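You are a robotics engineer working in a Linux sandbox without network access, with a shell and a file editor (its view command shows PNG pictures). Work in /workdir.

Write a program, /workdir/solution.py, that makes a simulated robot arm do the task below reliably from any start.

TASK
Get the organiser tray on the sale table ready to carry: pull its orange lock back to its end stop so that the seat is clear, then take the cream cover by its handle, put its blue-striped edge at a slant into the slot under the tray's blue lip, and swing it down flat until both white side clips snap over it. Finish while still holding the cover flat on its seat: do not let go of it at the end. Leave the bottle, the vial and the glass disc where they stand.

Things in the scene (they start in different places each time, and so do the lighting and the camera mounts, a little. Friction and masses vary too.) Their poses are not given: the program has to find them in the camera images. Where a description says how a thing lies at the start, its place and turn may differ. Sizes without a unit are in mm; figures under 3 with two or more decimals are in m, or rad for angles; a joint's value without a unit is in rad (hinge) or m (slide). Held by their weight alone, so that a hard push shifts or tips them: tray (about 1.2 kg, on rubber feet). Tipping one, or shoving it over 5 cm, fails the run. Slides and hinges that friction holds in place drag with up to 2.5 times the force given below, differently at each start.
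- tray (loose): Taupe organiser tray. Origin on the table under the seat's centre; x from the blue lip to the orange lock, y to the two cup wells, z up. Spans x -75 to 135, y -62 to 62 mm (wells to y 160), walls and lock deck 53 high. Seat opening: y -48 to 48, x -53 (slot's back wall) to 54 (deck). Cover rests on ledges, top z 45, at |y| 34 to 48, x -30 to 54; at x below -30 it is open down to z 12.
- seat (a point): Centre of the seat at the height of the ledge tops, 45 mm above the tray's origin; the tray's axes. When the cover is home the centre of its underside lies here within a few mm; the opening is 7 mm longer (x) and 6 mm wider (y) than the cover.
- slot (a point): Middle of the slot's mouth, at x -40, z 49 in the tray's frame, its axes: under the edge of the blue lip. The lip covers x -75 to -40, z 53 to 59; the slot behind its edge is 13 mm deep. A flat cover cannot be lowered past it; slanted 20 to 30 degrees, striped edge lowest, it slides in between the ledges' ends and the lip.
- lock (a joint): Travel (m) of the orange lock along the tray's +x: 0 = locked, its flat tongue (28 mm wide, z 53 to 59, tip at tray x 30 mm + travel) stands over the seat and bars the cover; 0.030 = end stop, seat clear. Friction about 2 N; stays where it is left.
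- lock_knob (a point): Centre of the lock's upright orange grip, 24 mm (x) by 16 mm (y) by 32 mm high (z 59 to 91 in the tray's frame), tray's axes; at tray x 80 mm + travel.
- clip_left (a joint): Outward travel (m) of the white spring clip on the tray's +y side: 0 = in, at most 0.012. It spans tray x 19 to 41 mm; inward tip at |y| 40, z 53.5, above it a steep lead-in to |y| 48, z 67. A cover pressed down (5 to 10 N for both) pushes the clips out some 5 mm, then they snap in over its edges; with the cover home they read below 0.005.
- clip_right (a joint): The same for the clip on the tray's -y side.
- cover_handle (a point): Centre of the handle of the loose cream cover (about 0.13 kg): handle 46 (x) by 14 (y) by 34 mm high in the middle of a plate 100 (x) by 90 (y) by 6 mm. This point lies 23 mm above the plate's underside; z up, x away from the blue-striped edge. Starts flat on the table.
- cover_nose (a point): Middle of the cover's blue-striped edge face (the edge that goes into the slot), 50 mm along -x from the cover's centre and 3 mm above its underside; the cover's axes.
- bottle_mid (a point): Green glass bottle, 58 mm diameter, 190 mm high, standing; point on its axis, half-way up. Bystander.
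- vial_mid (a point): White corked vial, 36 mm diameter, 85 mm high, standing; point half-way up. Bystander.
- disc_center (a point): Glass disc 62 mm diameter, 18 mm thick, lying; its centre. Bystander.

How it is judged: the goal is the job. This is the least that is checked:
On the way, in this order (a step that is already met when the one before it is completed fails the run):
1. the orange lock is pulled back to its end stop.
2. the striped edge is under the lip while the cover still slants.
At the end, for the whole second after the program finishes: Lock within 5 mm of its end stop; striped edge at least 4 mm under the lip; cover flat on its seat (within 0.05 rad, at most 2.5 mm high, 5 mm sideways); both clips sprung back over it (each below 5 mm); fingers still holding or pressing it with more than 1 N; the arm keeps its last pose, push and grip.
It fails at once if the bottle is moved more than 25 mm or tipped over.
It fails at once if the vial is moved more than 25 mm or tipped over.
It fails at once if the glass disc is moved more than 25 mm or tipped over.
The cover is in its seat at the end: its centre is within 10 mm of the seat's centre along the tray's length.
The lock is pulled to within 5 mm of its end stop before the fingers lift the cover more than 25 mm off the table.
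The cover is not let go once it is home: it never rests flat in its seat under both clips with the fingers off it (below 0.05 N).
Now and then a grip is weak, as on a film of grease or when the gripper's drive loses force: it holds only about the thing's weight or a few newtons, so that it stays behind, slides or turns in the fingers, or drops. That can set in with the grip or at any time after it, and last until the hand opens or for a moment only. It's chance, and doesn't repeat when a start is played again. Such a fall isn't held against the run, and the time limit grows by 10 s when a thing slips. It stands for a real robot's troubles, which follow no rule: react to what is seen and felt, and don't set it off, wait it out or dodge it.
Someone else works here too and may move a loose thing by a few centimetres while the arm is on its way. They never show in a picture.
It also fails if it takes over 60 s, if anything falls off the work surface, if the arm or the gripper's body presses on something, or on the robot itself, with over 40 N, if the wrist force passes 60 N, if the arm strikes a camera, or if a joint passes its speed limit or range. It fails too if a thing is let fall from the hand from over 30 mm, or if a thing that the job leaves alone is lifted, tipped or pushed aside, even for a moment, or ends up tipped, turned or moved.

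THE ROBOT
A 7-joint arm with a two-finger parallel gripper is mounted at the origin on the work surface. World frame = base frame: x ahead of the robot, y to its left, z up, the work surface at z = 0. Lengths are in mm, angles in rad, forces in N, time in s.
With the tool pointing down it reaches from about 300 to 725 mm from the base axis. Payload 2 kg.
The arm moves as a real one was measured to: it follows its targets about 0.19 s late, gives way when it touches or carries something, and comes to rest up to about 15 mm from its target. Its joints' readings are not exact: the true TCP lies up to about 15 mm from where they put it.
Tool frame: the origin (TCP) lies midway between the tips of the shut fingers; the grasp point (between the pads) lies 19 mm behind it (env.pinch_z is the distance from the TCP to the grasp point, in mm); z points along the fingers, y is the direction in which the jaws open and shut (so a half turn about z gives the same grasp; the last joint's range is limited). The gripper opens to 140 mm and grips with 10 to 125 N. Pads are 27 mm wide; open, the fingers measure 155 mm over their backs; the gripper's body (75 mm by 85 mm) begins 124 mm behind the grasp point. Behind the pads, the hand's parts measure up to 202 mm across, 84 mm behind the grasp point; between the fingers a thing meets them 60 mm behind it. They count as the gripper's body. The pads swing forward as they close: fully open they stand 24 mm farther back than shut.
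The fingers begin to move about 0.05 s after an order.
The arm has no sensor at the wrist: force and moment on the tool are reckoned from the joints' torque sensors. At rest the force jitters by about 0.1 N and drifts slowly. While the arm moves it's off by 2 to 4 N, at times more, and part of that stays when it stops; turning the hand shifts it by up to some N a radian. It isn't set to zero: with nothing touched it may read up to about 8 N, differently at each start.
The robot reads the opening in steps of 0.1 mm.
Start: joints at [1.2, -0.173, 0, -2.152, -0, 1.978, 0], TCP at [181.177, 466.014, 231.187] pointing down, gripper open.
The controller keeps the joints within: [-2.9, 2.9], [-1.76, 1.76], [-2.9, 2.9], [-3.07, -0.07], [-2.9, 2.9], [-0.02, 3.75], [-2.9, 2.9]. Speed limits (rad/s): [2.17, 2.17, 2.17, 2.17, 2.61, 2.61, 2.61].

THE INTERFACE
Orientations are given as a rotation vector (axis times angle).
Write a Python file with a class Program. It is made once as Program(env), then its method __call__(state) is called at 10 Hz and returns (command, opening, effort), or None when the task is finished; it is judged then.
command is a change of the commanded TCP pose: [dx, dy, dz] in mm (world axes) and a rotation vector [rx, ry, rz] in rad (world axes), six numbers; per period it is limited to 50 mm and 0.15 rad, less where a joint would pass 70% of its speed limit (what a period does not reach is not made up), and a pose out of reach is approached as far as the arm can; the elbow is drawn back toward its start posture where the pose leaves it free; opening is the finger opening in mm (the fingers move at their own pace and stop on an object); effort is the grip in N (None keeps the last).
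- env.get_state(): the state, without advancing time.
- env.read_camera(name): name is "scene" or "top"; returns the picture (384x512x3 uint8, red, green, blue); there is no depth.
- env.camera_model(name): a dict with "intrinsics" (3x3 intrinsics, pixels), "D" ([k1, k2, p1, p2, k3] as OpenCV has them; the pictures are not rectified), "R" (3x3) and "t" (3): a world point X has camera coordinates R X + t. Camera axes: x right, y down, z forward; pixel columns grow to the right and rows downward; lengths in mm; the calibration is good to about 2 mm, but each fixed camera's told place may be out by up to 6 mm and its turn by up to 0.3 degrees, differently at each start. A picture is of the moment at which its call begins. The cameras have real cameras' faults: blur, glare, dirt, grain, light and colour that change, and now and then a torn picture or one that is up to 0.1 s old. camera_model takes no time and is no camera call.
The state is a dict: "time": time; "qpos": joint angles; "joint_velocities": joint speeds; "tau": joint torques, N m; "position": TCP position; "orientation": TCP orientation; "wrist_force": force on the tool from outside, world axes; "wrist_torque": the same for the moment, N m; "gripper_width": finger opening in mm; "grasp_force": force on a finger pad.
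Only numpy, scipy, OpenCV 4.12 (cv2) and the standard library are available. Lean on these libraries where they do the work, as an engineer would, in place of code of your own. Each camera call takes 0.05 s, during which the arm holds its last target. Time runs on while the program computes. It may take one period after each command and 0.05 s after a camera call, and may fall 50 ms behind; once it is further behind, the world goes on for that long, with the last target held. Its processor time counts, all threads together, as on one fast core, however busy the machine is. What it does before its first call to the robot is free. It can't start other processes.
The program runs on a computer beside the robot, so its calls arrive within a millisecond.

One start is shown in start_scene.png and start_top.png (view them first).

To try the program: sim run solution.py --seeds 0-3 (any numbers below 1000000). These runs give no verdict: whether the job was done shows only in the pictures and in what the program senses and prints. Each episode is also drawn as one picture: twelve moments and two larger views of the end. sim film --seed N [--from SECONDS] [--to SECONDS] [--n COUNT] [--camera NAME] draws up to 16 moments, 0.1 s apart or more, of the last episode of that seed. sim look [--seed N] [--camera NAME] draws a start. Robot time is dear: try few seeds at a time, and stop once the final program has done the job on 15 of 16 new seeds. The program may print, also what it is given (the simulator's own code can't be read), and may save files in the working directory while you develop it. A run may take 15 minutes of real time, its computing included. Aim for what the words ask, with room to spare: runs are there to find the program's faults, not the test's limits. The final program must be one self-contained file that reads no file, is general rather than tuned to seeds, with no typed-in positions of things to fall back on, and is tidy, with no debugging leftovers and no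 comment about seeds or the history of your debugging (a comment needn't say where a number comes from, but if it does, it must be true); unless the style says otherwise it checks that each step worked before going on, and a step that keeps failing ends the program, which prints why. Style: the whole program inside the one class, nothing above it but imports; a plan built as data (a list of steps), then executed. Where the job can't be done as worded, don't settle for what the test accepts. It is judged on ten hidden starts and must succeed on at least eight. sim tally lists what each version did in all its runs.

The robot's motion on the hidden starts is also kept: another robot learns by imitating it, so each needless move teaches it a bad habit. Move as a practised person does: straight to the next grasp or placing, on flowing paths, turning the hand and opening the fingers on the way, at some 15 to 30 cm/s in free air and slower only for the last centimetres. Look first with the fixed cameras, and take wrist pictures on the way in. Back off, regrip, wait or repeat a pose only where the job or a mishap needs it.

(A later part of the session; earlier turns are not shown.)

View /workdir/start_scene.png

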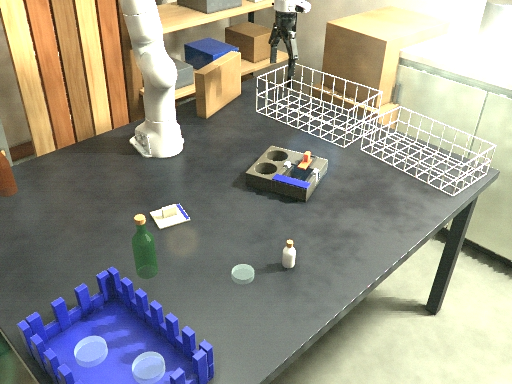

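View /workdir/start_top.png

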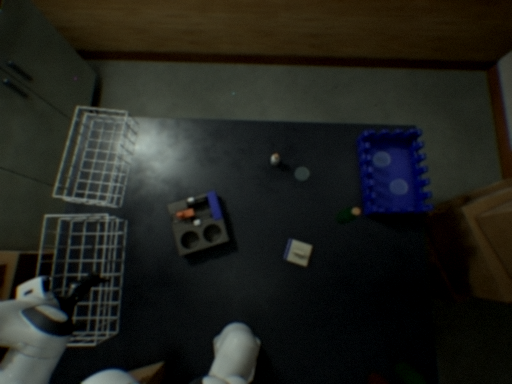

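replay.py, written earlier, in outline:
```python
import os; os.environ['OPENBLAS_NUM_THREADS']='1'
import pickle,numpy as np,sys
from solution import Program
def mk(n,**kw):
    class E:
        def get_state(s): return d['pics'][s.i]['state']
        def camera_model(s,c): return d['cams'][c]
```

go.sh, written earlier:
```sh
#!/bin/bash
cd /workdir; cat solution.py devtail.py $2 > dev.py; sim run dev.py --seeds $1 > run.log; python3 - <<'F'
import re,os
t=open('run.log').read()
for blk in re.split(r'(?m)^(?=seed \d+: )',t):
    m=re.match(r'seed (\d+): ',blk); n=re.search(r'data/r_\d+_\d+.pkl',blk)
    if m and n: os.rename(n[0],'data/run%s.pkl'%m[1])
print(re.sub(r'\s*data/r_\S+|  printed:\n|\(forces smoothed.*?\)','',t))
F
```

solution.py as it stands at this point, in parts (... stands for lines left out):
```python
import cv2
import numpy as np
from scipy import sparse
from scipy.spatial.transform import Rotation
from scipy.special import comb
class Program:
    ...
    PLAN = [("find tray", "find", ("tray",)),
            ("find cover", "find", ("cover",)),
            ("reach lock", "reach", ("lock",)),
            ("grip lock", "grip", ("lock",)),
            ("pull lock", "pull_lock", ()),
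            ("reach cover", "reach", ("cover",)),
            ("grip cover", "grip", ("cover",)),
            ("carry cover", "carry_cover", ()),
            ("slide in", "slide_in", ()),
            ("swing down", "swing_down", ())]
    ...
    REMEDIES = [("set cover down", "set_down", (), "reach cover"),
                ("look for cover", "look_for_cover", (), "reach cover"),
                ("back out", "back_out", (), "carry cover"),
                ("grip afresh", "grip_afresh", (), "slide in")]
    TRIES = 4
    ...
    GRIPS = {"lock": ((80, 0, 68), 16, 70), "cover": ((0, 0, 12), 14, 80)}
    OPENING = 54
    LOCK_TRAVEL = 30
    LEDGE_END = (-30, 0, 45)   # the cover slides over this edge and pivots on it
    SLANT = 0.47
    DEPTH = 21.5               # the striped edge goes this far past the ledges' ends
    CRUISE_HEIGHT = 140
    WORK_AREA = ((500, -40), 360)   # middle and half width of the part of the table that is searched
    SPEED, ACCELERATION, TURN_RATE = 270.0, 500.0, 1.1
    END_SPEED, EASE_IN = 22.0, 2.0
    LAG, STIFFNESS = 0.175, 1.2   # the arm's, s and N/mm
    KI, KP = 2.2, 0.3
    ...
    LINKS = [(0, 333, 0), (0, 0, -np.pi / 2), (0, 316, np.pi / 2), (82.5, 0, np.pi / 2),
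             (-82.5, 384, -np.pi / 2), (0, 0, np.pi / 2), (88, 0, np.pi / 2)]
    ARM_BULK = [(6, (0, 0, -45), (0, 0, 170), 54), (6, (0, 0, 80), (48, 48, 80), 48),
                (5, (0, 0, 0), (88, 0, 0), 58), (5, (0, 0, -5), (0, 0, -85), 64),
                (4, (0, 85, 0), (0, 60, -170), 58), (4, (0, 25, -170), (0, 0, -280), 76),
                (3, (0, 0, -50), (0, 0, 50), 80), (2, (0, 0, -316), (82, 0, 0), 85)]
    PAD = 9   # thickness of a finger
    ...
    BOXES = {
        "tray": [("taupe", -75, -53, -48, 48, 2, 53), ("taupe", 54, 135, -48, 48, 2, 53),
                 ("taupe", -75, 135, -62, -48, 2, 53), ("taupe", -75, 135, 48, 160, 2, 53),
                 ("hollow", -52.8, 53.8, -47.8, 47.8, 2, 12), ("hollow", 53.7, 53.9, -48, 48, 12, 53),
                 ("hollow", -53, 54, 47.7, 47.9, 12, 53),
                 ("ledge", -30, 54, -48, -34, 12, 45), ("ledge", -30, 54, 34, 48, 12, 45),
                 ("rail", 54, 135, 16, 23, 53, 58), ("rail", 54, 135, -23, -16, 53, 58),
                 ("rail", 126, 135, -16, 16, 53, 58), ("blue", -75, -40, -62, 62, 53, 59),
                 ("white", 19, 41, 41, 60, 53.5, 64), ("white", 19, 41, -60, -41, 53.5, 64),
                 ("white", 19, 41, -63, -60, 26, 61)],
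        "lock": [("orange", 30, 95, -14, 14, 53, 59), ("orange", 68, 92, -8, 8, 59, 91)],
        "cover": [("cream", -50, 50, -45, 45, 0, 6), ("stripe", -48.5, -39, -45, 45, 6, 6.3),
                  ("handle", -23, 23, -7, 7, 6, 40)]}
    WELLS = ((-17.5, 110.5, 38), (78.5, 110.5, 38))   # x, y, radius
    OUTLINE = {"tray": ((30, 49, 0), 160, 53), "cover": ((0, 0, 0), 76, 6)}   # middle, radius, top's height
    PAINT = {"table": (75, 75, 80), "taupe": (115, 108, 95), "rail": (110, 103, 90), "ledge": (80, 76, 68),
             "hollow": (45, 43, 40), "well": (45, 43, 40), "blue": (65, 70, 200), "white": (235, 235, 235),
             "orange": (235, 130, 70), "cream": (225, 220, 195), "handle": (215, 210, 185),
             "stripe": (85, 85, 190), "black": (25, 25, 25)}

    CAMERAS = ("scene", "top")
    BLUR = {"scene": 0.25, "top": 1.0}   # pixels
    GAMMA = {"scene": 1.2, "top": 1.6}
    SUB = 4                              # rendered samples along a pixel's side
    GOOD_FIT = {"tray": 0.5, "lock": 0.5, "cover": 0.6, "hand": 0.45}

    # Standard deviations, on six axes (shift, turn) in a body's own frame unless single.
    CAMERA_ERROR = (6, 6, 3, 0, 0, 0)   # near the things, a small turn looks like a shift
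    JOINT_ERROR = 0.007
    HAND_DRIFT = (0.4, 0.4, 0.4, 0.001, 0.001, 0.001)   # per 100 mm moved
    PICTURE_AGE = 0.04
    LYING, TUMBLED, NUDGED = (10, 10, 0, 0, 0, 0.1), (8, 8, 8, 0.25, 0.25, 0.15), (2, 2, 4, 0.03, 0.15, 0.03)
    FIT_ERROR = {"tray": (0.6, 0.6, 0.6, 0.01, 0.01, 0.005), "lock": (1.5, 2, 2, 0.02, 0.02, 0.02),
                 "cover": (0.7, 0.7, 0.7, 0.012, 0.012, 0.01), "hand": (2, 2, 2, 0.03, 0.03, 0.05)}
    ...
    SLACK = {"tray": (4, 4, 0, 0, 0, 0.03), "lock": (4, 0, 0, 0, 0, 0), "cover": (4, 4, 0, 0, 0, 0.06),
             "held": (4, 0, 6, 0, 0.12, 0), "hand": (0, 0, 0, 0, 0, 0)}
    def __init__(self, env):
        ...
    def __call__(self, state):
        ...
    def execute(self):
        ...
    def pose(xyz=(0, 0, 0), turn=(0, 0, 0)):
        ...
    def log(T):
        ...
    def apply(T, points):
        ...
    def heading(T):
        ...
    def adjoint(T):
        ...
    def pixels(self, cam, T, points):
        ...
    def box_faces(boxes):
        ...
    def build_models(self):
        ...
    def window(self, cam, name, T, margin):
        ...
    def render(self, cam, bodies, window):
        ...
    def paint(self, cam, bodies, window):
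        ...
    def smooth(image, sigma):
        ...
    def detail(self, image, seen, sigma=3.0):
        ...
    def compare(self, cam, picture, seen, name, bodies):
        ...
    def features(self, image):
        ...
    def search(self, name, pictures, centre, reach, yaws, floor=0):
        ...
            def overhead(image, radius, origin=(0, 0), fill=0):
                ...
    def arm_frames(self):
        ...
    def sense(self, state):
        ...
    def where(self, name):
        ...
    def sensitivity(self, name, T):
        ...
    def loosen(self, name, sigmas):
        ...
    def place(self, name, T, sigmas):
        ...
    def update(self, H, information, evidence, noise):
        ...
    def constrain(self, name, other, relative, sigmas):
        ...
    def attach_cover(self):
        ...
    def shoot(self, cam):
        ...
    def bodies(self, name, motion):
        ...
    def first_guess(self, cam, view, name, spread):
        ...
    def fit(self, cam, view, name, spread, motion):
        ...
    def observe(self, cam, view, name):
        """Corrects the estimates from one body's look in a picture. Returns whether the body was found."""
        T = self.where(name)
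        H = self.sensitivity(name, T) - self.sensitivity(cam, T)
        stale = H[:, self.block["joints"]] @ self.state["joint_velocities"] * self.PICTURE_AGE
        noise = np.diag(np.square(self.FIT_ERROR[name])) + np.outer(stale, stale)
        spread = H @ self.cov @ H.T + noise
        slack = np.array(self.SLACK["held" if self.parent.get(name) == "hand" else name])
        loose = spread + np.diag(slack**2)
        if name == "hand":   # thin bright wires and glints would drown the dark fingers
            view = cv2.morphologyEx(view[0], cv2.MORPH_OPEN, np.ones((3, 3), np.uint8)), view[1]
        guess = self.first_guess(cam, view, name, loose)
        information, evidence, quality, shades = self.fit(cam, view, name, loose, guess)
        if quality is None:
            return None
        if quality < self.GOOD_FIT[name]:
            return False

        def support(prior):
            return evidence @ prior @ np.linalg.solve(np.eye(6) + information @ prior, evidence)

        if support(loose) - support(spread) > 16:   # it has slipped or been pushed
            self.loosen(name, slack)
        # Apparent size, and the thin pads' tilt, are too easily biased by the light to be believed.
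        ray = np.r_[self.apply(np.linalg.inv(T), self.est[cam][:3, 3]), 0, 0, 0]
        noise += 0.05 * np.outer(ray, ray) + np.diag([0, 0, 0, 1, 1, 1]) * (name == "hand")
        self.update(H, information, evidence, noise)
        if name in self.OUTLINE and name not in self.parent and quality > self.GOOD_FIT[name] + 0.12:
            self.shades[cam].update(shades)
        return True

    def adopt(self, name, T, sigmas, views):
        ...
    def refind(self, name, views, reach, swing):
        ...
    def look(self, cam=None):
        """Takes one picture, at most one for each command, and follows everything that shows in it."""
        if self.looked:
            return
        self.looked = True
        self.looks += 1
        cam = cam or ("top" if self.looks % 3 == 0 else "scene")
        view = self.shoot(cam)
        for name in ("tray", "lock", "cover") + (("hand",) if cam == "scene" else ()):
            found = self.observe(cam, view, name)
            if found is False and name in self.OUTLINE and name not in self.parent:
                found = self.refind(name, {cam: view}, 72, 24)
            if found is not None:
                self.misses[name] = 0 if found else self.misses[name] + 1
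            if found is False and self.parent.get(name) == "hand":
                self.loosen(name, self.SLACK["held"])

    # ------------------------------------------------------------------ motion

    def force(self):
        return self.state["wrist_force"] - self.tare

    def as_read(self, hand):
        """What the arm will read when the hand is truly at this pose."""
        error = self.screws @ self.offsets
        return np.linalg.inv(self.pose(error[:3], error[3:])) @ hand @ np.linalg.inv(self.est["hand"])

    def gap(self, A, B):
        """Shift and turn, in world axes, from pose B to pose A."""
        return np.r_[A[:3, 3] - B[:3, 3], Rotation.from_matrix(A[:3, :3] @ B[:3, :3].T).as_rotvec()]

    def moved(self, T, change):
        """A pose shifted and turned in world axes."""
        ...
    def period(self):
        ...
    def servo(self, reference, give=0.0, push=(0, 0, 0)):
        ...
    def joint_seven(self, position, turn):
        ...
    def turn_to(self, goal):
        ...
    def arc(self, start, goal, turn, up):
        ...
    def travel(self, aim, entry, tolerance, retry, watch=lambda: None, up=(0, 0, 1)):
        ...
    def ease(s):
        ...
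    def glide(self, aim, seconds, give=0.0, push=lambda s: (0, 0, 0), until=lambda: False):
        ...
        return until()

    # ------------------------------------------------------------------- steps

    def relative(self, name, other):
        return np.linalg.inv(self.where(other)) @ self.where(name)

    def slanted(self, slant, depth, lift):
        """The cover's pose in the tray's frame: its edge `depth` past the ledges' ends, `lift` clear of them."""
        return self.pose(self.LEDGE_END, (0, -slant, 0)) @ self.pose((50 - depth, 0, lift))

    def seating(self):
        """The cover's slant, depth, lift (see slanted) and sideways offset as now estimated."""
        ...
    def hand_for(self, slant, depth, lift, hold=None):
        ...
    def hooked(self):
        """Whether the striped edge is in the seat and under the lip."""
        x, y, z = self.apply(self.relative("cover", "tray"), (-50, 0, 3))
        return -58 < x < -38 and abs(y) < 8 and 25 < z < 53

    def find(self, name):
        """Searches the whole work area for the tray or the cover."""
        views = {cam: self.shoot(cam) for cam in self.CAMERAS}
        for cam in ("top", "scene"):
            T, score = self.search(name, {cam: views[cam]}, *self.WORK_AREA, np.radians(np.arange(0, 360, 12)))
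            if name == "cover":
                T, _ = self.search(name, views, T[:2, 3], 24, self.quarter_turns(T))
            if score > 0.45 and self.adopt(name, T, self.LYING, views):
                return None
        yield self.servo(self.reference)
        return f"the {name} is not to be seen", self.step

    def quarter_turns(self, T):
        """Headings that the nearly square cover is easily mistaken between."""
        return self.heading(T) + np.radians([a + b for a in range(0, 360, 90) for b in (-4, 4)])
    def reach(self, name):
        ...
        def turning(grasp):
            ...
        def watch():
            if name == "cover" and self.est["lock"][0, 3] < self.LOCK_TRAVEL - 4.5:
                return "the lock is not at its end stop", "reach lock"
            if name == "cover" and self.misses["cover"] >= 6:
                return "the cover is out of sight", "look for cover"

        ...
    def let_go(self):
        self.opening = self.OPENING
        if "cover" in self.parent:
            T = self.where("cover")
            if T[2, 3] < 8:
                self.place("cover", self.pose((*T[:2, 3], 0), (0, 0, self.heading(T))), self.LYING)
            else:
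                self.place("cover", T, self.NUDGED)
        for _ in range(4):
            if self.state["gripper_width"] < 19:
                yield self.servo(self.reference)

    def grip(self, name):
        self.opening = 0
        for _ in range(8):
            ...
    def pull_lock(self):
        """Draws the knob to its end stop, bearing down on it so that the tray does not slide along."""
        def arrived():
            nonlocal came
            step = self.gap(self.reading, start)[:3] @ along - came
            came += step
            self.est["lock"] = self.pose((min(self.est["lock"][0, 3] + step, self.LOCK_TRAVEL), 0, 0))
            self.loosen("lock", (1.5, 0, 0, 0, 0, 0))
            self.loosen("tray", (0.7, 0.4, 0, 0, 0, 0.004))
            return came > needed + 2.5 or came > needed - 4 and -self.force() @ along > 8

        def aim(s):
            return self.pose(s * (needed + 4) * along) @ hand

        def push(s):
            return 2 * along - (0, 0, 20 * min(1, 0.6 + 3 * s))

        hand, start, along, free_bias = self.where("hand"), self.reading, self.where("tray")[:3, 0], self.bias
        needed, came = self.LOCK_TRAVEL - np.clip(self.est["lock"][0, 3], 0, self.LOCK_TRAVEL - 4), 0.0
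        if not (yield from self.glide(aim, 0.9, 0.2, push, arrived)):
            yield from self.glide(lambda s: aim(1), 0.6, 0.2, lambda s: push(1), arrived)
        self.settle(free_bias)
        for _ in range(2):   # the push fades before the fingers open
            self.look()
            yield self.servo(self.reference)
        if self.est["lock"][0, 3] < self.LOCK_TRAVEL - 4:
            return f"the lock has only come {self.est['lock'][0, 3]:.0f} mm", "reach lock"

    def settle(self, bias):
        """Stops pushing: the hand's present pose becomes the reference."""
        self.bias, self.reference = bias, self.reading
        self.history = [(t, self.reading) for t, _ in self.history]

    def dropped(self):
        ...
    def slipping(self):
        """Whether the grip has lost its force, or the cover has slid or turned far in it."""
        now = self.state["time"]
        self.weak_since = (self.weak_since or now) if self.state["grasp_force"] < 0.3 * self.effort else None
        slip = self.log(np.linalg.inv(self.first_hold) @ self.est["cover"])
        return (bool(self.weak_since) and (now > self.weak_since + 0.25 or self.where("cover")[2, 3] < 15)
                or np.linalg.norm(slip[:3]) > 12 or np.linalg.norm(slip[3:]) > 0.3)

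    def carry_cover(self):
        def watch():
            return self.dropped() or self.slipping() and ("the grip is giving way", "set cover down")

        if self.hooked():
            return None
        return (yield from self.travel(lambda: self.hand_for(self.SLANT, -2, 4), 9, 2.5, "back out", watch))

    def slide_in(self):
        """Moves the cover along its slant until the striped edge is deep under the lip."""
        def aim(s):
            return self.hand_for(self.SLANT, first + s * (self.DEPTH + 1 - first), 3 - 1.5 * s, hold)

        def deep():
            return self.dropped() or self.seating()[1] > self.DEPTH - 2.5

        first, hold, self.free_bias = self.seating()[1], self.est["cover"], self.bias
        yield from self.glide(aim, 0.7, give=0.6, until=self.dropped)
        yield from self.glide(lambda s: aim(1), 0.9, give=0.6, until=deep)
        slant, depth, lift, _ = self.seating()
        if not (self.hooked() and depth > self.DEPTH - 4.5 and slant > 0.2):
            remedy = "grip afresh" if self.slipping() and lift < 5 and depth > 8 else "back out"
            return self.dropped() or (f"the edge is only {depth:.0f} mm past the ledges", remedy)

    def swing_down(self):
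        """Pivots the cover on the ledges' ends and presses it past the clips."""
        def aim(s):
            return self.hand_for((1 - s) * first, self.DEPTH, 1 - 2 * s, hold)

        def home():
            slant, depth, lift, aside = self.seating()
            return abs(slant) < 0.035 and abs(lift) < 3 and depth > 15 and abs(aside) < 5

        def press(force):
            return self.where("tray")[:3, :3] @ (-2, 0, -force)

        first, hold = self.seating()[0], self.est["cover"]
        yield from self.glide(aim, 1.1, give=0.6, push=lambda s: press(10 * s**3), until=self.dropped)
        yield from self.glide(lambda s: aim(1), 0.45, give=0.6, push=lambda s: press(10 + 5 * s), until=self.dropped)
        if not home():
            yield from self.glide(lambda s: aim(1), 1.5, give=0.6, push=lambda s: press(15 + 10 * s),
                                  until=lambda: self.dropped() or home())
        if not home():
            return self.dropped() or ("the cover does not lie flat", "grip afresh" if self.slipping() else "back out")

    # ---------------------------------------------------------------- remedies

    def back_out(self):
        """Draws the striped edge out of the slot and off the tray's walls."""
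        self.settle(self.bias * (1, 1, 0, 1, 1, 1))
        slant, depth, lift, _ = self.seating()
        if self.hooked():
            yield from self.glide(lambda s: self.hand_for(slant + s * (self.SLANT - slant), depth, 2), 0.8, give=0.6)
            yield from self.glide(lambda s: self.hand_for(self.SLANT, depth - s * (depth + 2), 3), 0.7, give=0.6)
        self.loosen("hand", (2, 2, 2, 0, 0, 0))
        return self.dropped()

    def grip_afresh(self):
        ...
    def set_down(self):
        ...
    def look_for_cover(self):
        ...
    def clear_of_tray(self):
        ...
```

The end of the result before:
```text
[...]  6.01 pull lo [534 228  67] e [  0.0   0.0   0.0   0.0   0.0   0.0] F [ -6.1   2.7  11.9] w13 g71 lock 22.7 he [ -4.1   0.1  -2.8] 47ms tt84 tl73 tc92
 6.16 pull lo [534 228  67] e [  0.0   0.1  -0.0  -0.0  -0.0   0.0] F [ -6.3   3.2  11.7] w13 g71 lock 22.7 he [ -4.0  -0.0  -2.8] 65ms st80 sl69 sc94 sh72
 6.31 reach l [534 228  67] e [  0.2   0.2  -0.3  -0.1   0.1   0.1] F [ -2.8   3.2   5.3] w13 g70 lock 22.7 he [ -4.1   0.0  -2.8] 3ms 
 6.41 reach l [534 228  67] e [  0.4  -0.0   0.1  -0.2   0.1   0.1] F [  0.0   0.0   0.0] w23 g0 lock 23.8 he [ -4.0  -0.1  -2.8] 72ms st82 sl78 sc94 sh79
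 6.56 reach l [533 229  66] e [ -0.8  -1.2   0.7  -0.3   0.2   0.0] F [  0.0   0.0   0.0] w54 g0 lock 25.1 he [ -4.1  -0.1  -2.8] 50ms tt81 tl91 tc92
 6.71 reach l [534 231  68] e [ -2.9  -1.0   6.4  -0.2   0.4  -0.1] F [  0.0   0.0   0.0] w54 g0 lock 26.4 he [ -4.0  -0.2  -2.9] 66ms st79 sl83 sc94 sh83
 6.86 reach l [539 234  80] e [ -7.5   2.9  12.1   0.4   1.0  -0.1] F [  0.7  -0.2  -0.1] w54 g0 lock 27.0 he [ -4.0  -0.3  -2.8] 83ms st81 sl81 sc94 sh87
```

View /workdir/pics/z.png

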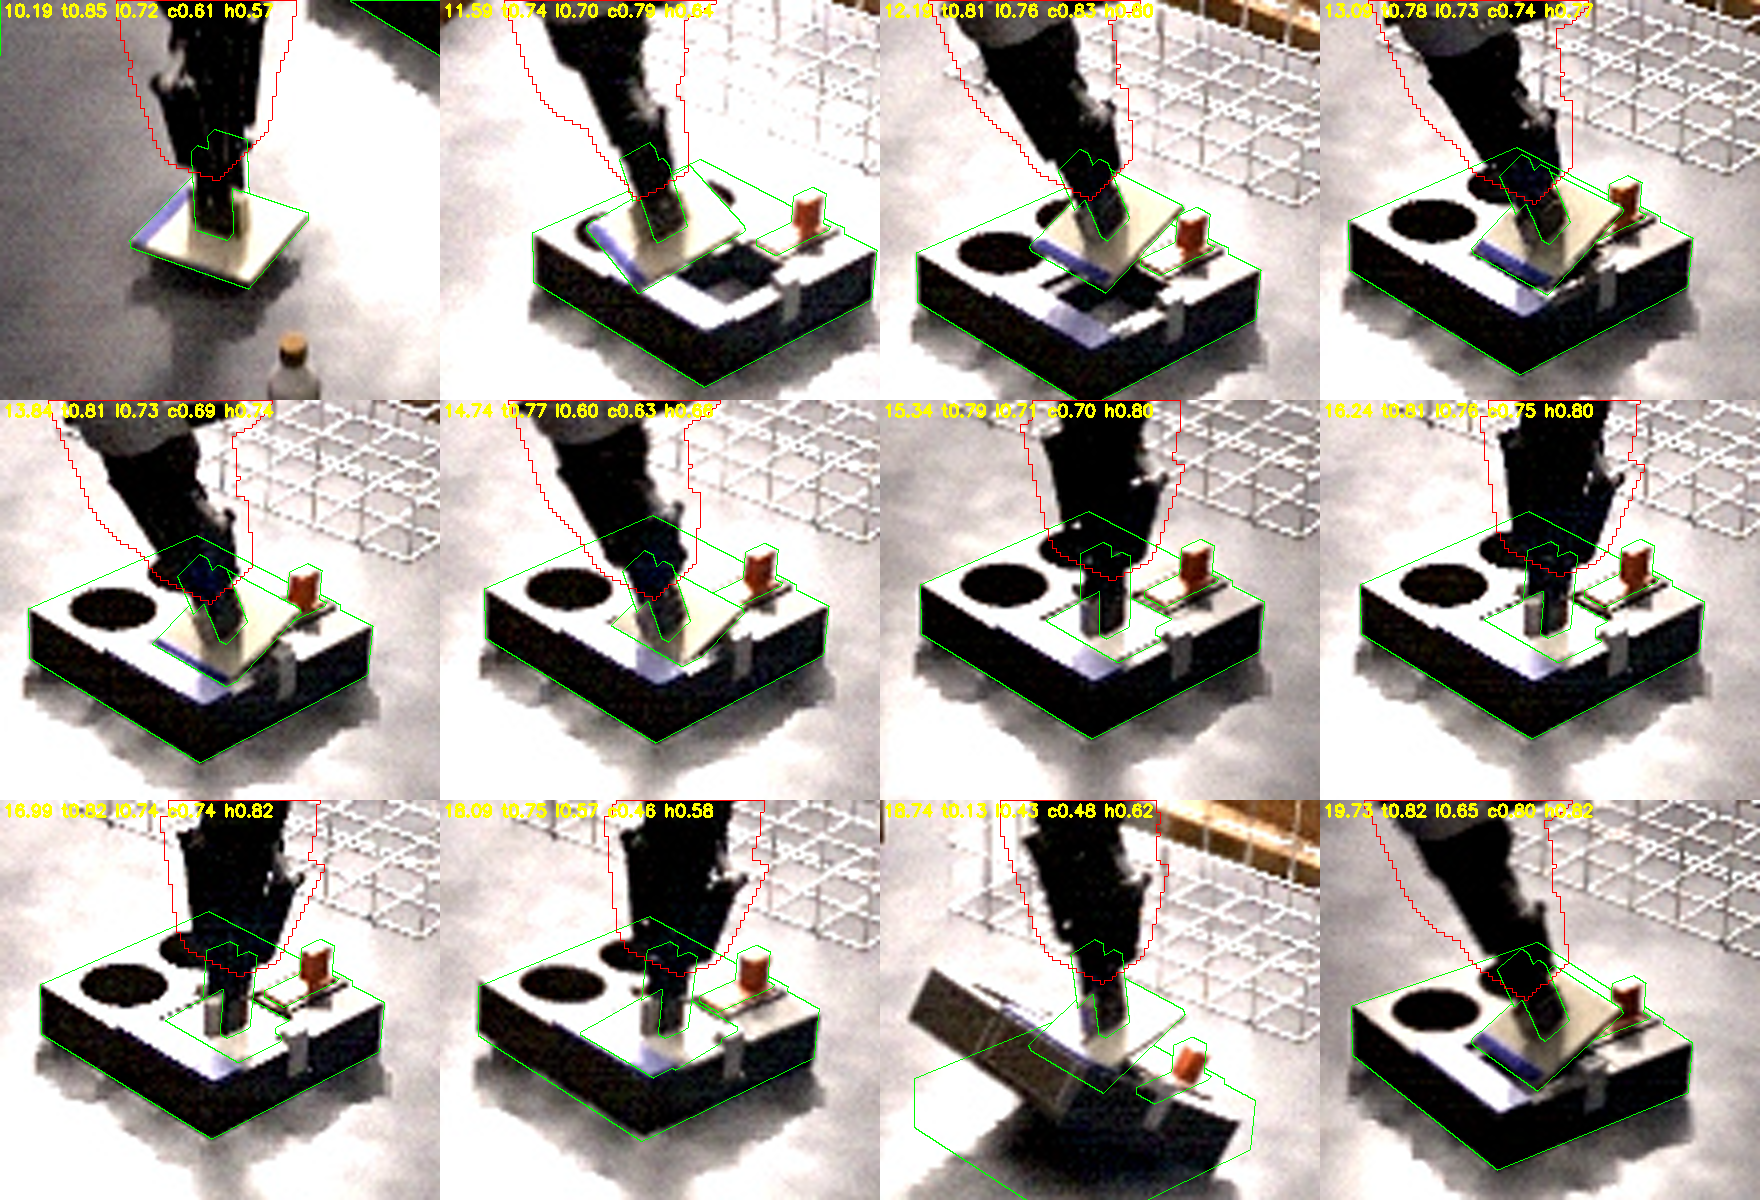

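```bash
cd /workdir; cat > t5.py <<'E'
from replay import *
import cv2
for n,tmax in((2,99),(3,99),(4,99),(5,99),(6,17.5)):
    P,d=mk(n); print('seed',n); f=[l for l in d['L'] if l['step']=='slide in'][0]; tq=f['state']['wrist_torque']
    for i,p in enumerate(d['pics'][:-1]):
        if p['step']!='swing down' or p['state']['time']>tmax: continue
        P.env.i=i;P.est=dict(p['est']);P.offsets=p['off'];P.parent=p['parent'];v=P.shoot(p['cam'])
        st=P.seating(); q=[]
        if st[0]>.2: continue
        for a in(0,.05,.1,.15):
            B=P.bodies('cover',np.zeros(6));B['cover']=B['tray']@P.slanted(a,21.5,0)
            q.append(P.compare(p['cam'],*v,'cover',B)[2])
        if q[0]: print(p['cam'],'%.2f slant %.1f'%(p['state']['time'],st[0]*57.3),np.array([x or 0 for x in q])*100,'tq',(p['state']['wrist_torque']-tq)@B['tray'][:3,:3]*10)
E
python3 t5.py
```

```text
seed 2
scene 16.86 slant 8.2 [67.7 72.2 73.  74.6] tq [ 1.3 -8.6  1.8]
scene 17.16 slant 1.5 [78.2 76.6 66.3 58.1] tq [ 9.7 -3.4  1.5]
scene 17.31 slant 0.3 [77.5 75.5 64.1 56.1] tq [ 10.7 -10.7   1.9]
top 17.46 slant 0.1 [75.4 75.6 76.7 76. ] tq [ 11.9 -13.6   1.9]
scene 17.61 slant 0.1 [74.2 72.8 60.6 52.6] tq [ 12.8 -13.8   1.9]
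seed 3
scene 15.40 slant 8.5 [67.4 70.2 72.3 73.1] tq [ 5.9 -9.   1.5]
scene 15.55 slant 3.7 [72.8 74.4 67.6 55.9] tq [  5.  -12.2   1.4]
scene 15.85 slant -0.0 [75.1 70.2 52.2 45.2] tq [  4.8 -22.    2.7]
scene 16.00 slant 0.0 [74.5 69.8 51.7 44.4] tq [  4.7 -22.    2.6]
seed 4
scene 19.46 slant 9.1 [71.5 75.7 77.4 78.2] tq [ 5.9 -5.7 -1.1]
scene 19.76 slant 2.0 [81.9 81.5 77.4 71.7] tq [10.7 -3.6 -0.9]
scene 19.91 slant 0.5 [81.9 80.5 78.  69.1] tq [12.3 -6.8 -1.4]
top 20.06 slant 0.2 [60.3 60.4 60.2 60.4] tq [13.1 -8.9 -0.6]
scene 20.21 slant 0.2 [82.  81.5 74.2 68.2] tq [14.5 -8.2 -0.3]
seed 5
scene 16.57 slant 8.6 [70.  71.7 71.9 71.7] tq [-9.8 -3.5  2.3]
scene 16.88 slant 1.2 [73.7 74.2 67.2 59.7] tq [-8.3 -5.6  6.8]
scene 17.02 slant 0.1 [74.7 75.3 65.9 58.1] tq [ -7.9 -10.9   7.6]
seed 6
scene 15.19 slant 8.9 [67.7 69.8 69.9 71.1] tq [-0.  -8.  -0.7]
scene 15.34 slant 4.0 [69.5 72.2 68.1 63.6] tq [ 4.2 -5.7 -1.6]
top 15.49 slant 0.7 [71.4 71.4 71.4 68.3] tq [13.1 -4.8  0.1]
scene 15.64 slant -0.1 [74.8 74.4 60.9 56.9] tq [14.8 -7.7 -0.6]
scene 15.79 slant -0.1 [75.  74.1 61.4 57.7] tq [ 14.9 -10.2   0.1]
top 15.94 slant -0.3 [69.4 69.7 70.7 66.7] tq [16.8 -9.1 -0.1]
scene 16.09 slant -0.3 [74.8 74.2 61.3 57.5] tq [18.6 -8.1 -0.4]
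scene 16.24 slant -0.3 [75.6 75.  61.7 57.7] tq [14.4 -8.1 -1. ]
top 16.39 slant -0.4 [68.3 68.6 69.6 67. ] tq [15.1 -7.8 -0.9]
scene 16.54 slant 4.3 [75.6 74.9 62.1 58.4] tq [15.3 -7.9 -0.9]
scene 16.69 slant 5.6 [77.3 76.5 65.5 61. ] tq [14.2 -8.1 -1.1]
top 16.84 slant 5.6 [70.  70.2 71.2 68.1] tq [13.4 -7.7 -1.2]
scene 16.99 slant 5.8 [77.7 77.1 64.1 58.8] tq [12.6 -7.8 -1.2]
scene 17.14 slant 6.2 [78.4 77.7 66.  60.4] tq [11.4 -7.9 -1. ]
top 17.29 slant 6.2 [69.2 69.4 70.3 67.7] tq [10.9 -7.8 -1.3]
scene 17.44 slant 6.3 [76.5 76.3 63.3 58.4] tq [10.5 -7.5 -1.3]
```

```bash
cd /workdir; python3 - <<'E'
s=open('solution.py').read()
def rep(a,b,n=1):
    global s
    assert s.count(a)>=1,a
    s=s.replace(a,b)
def cut(a,b,new):
    global s
    i=s.index(a); j=s.index(b,i) if b else len(s); s=s[:i]+new+s[j:]
rep('''        slack = np.array(self.SLACK["held" if self.parent.get(name) == "hand" else name])
''','''        held = self.parent.get(name) == "hand"
        # In the seat too little of the cover shows to tell a slip.
        slack = np.array(self.SLACK["held"]) * (not self.hooked()) if held else np.array(self.SLACK[name])
''')
rep("if support(loose) - support(spread) > 16:","if support(loose) - support(spread) > 20:")
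rep('"cover": 0.6, "hand"','"cover": 0.55, "hand"')
cut('''        view = self.shoot(cam)
        for name in ("tray", "lock", "cover") +''',"    # ------------------------------------------------------------------ motion",'''        view = self.shoot(cam)
        self.loosen("tray", (0.15, 0.15, 0, 0, 0, 0.001))
        self.loosen("lock", (0.2, 0, 0, 0, 0, 0))
        if "cover" in self.parent and (self.misses["cover"] >= 2 or self.weak_grip()) and not self.hooked():
            self.loosen("cover", self.SLACK["held"])
        on_knob = self.knob_distance() < 25 and self.state["gripper_width"] < 40
        for name in ("tray", "lock", "cover", "hand"):
            if name == "lock" and on_knob or name == "hand" and cam == "top":
                continue
            found = self.observe(cam, view, name)
            if found is False and name in self.OUTLINE and name not in self.parent:
                found = self.refind(name, {cam: view}, 72, 24)
            if found is not None:
                self.misses[name] = 0 if found else self.misses[name] + 1

    def seen_slant(self):
        """Which of a few slants, hinged in the slot, the cover looks most like in two fresh pictures."""
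        slants, scores = (0, 0.09, 0.16, 0.25, 0.36, self.SLANT), 0
        for _ in range(2):
            view = self.shoot("scene")
            poses = self.bodies("cover", np.zeros(6))
            covers = [poses["tray"] @ self.slanted(slant, self.DEPTH, 0) for slant in slants]
            scores += np.array([self.compare("scene", *view, "cover", {**poses, "cover": T})[2] or 0 for T in covers])
        return slants[scores.argmax()]

''')
rep('''    def slanted(self''','''    def knob_distance(self):
        return np.linalg.norm(self.relative("hand", "lock")[:3, 3] - self.GRIPS["lock"][0])

    def weak_grip(self):
        return self.state["grasp_force"] < 0.3 * self.effort

    def slanted(self''')
rep('''if self.state["grasp_force"] < 0.3 * self.effort else None''','''if self.weak_grip() else None''')
rep('''self.est["lock"][0, 3] < self.LOCK_TRAVEL - 4.5:''','''self.knob_distance() > 70 and self.est["lock"][0, 3] < self.LOCK_TRAVEL - 4:''')
rep("-58 < x < -38 and abs(y) < 8 and 25 < z < 53","-65 < x < -38 and abs(y) < 10 and 22 < z < 54")
cut('''            self.loosen("lock", (1.5''','''        def aim(s):
            return self.pose(s * (needed''','''            self.loosen("tray", (0.7, 0.4, 0, 0, 0, 0.004))
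            return came > needed + 2.5 or came > needed - 4 and (step < 0.5 or -self.force() @ along > 8)

''')
cut('''        for _ in range(2):   # the push fades''',"    def settle(",'''        yield self.servo(self.reference)
        self.loosen("lock", (8, 0, 0, 0, 0, 0))   # the knob may have slipped; the next pictures will tell
        if came < needed - 8 or self.state["gripper_width"] < 7:
            return "the knob has stuck or slipped out", "reach lock"

''')
cut("        def home():","        def press(","")
cut("        if not home():\n            yield from","    # ---------------------------------------------------------------- remedies",'''        if self.dropped() or self.seen_slant() == 0 and self.hooked():
            return self.dropped()
        yield from self.glide(lambda s: aim(1), 1.0, give=0.6, push=lambda s: press(15 + 12 * s), until=self.dropped)
        slant = self.seen_slant()
        if self.dropped() or slant == 0 and self.hooked():
            return self.dropped()
        self.est["cover"] = np.linalg.inv(self.where("hand")) @ self.where("tray") @ self.slanted(slant, self.DEPTH, 0)
        self.loosen("cover", (2, 0, 1, 0, 0.03, 0))
        return "the cover does not lie flat", "grip afresh" if self.slipping() else "back out"

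''')
cut("        if self.hooked():\n            yield from self.glide(lambda s: self.hand_for(slant + s",'''        self.loosen("hand", (2, 2, 2''','''        if self.hooked():
            def snagged():
                return self.force()[2] < -5 or np.linalg.norm(self.error[3:]) > 0.08

            if (yield from self.glide(lambda s: self.hand_for(slant + s * (self.SLANT - slant), depth, 1), 1.5,
                                      give=0.6, until=snagged)):
                return "the clips are holding the cover", "swing down"
            yield from self.glide(lambda s: self.hand_for(self.SLANT, depth - s * (depth + 4), 3), 0.8, give=0.6)
            yield from self.glide(lambda s: self.hand_for(self.SLANT, -4, 3), 0.6, give=0.6,
                                  until=lambda: self.seating()[1] < 1)
''')
rep("        self.bias, self.reference = bias, self.reading\n","        self.bias, self.reference, self.error = bias, self.reading, np.zeros(6)\n")
rep('''        if self.hooked():
            return None
        return (yield from self.travel(lambda: self.hand_for''','''        if self.hooked():   # it has been picked up in the slot
            return None
        return (yield from self.travel(lambda: self.hand_for''')
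open('solution.py','w').write(s)
E
./go.sh 6-11; python3 summ.py 6 7 8 9 10 11
```

```text
seed 6: ran (16.9 s, 0.6 s of it while the program computed)
  peaks : {'wrist_N': 15.85, 'joint_speed': 0.51}
    Done after 15.4 s: the cover is home and held.
seed 7: ran (16.49 s, 0.64 s of it while the program computed)
  peaks : {'wrist_N': 14.67, 'joint_speed': 0.5}
    Done after 15.0 s: the cover is home and held.
seed 8: ran (17.39 s, 0.64 s of it while the program computed)
  peaks : {'wrist_N': 16.71, 'joint_speed': 0.44}; upsets: ['cover was moved 16 mm at 7.5 s']
    Done after 15.9 s: the cover is home and held.
seed 9: ran (18.65 s, 0.65 s of it while the program computed)
  peaks : {'wrist_N': 19.57, 'joint_speed': 0.48}; upsets: ['cover was moved 22 mm at 7.0 s']
    Done after 17.2 s: the cover is home and held.
seed 10: ran (19.82 s, 0.62 s of it while the program computed)
  peaks : {'wrist_N': 13.2, 'joint_speed': 0.39}
    10.1 s, carry cover: the grip is giving way
    Done after 18.4 s: the cover is home and held.
seed 11: ran (19.02 s, 0.57 s of it while the program computed)
  peaks : {'wrist_N': 14.5, 'joint_speed': 0.52}
    Done after 17.6 s: the cover is home and held.
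seed 6 drawn, picture: /workdir/pics/film_44_6.png
seed 7 drawn, picture: /workdir/pics/film_44_7.png
seed 8 drawn, picture: /workdir/pics/film_44_8.png
seed 9 drawn, picture: /workdir/pics/film_44_9.png
seed 10 drawn, picture: /workdir/pics/film_44_10.png
seed 11 drawn, picture: /workdir/pics/film_44_11.png
6 run

== 6 griploc@3.6 pullloc@4.1 reachco@5.2 gripcov@9.0 carryco@9.4 slidein@12.8 swingdo@13.7 END@15.4
  knob [ 1.3 -0.6 -1.2] -> [ 1.8 -0.  -1.6] he [-6.1  0.4 -2.6] lock 2.4 end 30.0 later 30.7 tray moved 0.4 maxF 17.0
  inhand [-3.4  0.  11.3] he [-2.9  6.8 -2.9]
   slide in seat [27.2 -4.5  6.8 -1.4] F [-0.4 -0.4  0.7] ih [-2.4  0.  10.5] -0.2 lock 30.9
   swing down seat [27.3 20.5  0.5 -0.5] F [ 1.6 -0.3  1. ] ih [-2.3  0.  10.4] -0.5 lock 30.7
   None seat [ 0.1 23.6  1.8 -3.6] F [-2.3  1.9 13.6] ih [-2.   0.1  9.7] -0.4 lock 31.2
   slide maxF [0.7 1.  0.8] tray moved 1.3 q7 1.9 1.9 minq {'tray': 0.74, 'lock': 0.67, 'cover': 0.64, 'hand': 0.58}
== 7 griploc@3.8 pullloc@4.2 reachco@5.4 gripcov@8.7 carryco@9.1 slidein@12.3 swingdo@13.2 END@15.0
  knob [ 1.8 -0.3 -1.5] -> [ 2.2 -0.1 -1.9] he [-3.  -0.2 -4.1] lock 1.7 end 30.0 later 30.3 tray moved 1.0 maxF 14.3
  inhand [-0.3  0.  13.9] he [-4.9  3.3 -3.4]
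   slide in seat [27.1 -4.9  5.8 -1. ] F [-0.1 -0.9  0. ] ih [-0.1 -0.  13.3] -0.2 lock 30.0
   swing down seat [27.  21.5  1.1 -0.4] F [1.9 0.3 1.5] ih [ 0.1 -0.  13.5] -0.2 lock 30.9
   None seat [ 0.1 22.1  0.2 -1.3] F [-2.1  3.9 13.6] ih [-0.1 -0.1 13.5] -0.2 lock 30.5
   slide maxF [1.8 0.9 0.9] tray moved 1.2 q7 3.1 2.1 minq {'tray': 0.75, 'lock': 0.65, 'cover': 0.74, 'hand': 0.46}
== 8 griploc@3.5 pullloc@4.0 reachco@5.2 gripcov@9.0 carryco@9.5 slidein@13.2 swingdo@14.1 END@15.9
  knob [ 0.7 -0.5 -0.9] -> [ 1.2 -0.  -1.1] he [-5.5 -1.7 -3.7] lock 1.8 end 30.0 later 28.7 tray moved 0.5 maxF 18.1
  inhand [-0.7 -0.  11.1] he [-5.1  2.8 -3.5]
   slide in seat [27.  -3.4  5.9 -1.3] F [-0.1 -0.5 -0.9] ih [-0.5 -0.1 10.9] -0.5 lock 28.9
   swing down seat [27.1 19.4 -0.6  0.3] F [ 2.7 -0.5 -0.8] ih [-0.4 -0.1 11.1] -0.4 lock 29.6
   None seat [ 0.3 20.9 -0.9 -2.4] F [ 2.   1.9 14.1] ih [ 0.1 -0.1 12. ] -0.6 lock 29.4
   slide maxF [1.4 0.7 1.2] tray moved 0.2 q7 2.7 2.7 minq {'tray': 0.79, 'lock': 0.73, 'cover': 0.67, 'hand': 0.45}
== 9 griploc@3.7 pullloc@4.2 reachco@5.4 gripcov@8.7 carryco@9.1 slidein@14.4 swingdo@15.3 END@17.1
  knob [ 0.1  0.2 -1. ] -> [-0.2  0.1 -0.7] he [-2.3  2.2 -0.9] lock 3.4 end 29.6 later 28.1 tray moved 1.1 maxF 19.8
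  inhand [-3.3  0.  11.9] he [-1.   6.1 -2.5]
   slide in seat [27.  -3.8  5.7 -0.2] F [-0.8 -0.3 -1.3] ih [-3.5  0.  11.2] -0.8 lock 27.5
   swing down seat [27.1 21.5  1.1  0.2] F [ 0.5 -0.2 -0.9] ih [-3.6  0.  11.1] -0.9 lock 27.9
   None seat [-0.1 24.3 -0.6 -1.8] F [-1.   1.7 10.6] ih [-3.7  0.  11.3] -1.0 lock 27.9
   slide maxF [0.8 0.6 1.3] tray moved 0.4 q7 3.6 2.0 minq {'tray': 0.67, 'lock': 0.79, 'cover': 0.61, 'hand': 0.38}
== 10 griploc@4.4 pullloc@4.8 reachco@6.0 gripcov@9.4 carryco@9.9 setcove@10.1 reachco@10.7 gripcov@12.2 carryco@12.7 slidein@15.6 swingdo@16.5 END@18.3
  knob [ 3.9 -1.8 -2.3] -> [ 5.2 -0.2 -3.8] he [-1.2  1.1 -3.1] lock 6.6 end 29.0 later 29.8 tray moved 0.2 maxF 11.5
  inhand [-2.2 -0.  12.1] he [-2.7  4.9 -4.3]
  inhand [ 0.7 -0.   9.7] he [-3.1  6.1 -4.7]
   slide in seat [27.1 -3.6  5.6 -1.8] F [-0.4  0.1  0.1] ih [ 0.7 -0.  10. ] -0.6 lock 30.0
   swing down seat [27.2 21.2  1.5  0.1] F [2.1 0.4 1. ] ih [ 0.6  0.  10.2] -0.6 lock 30.6
   None seat [ 0.2 23.3  0.1  1.5] F [-1.4  4.4 13.7] ih [ 0.4  0.  10.4] -0.6 lock 30.9
   slide maxF [0.7 0.4 0.4] tray moved 0.4 q7 1.9 1.9 minq {'tray': 0.76, 'lock': 0.75, 'cover': 0.78, 'hand': 0.63}
== 11 griploc@3.9 pullloc@4.3 reachco@5.5 gripcov@9.3 carryco@9.7 slidein@14.8 swingdo@15.7 END@17.5
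  knob [ 3.6 -2.1 -1.4] -> [ 5.2 -0.1 -2.8] he [-6.7 -1.9 -3.5] lock 1.0 end 30.0 later 29.4 tray moved 1.1 maxF 12.6
  inhand [-3.1  0.  11.3] he [-6.4  5.1 -3.8]
   slide in seat [27.1 -4.1  6.3 -0.6] F [0.4 0.  1.9] ih [-2.6  0.  10.7] -0.5 lock 29.4
   swing down seat [27.  20.3  1.7 -0.5] F [ 0.7 -0.7  1.3] ih [-2.6  0.  10.8] -0.6 lock 29.7
   None seat [-0.1 22.   1.7 -1.9] F [-0.5  3.1 15.3] ih [-2.6 -0.  11.1] -0.7 lock 29.5
   slide maxF [1.2 0.3 2.9] tray moved 1.5 q7 4.0 2.2 minq {'tray': 0.76, 'lock': 0.74, 'cover': 0.81, 'hand': 0.51}
```

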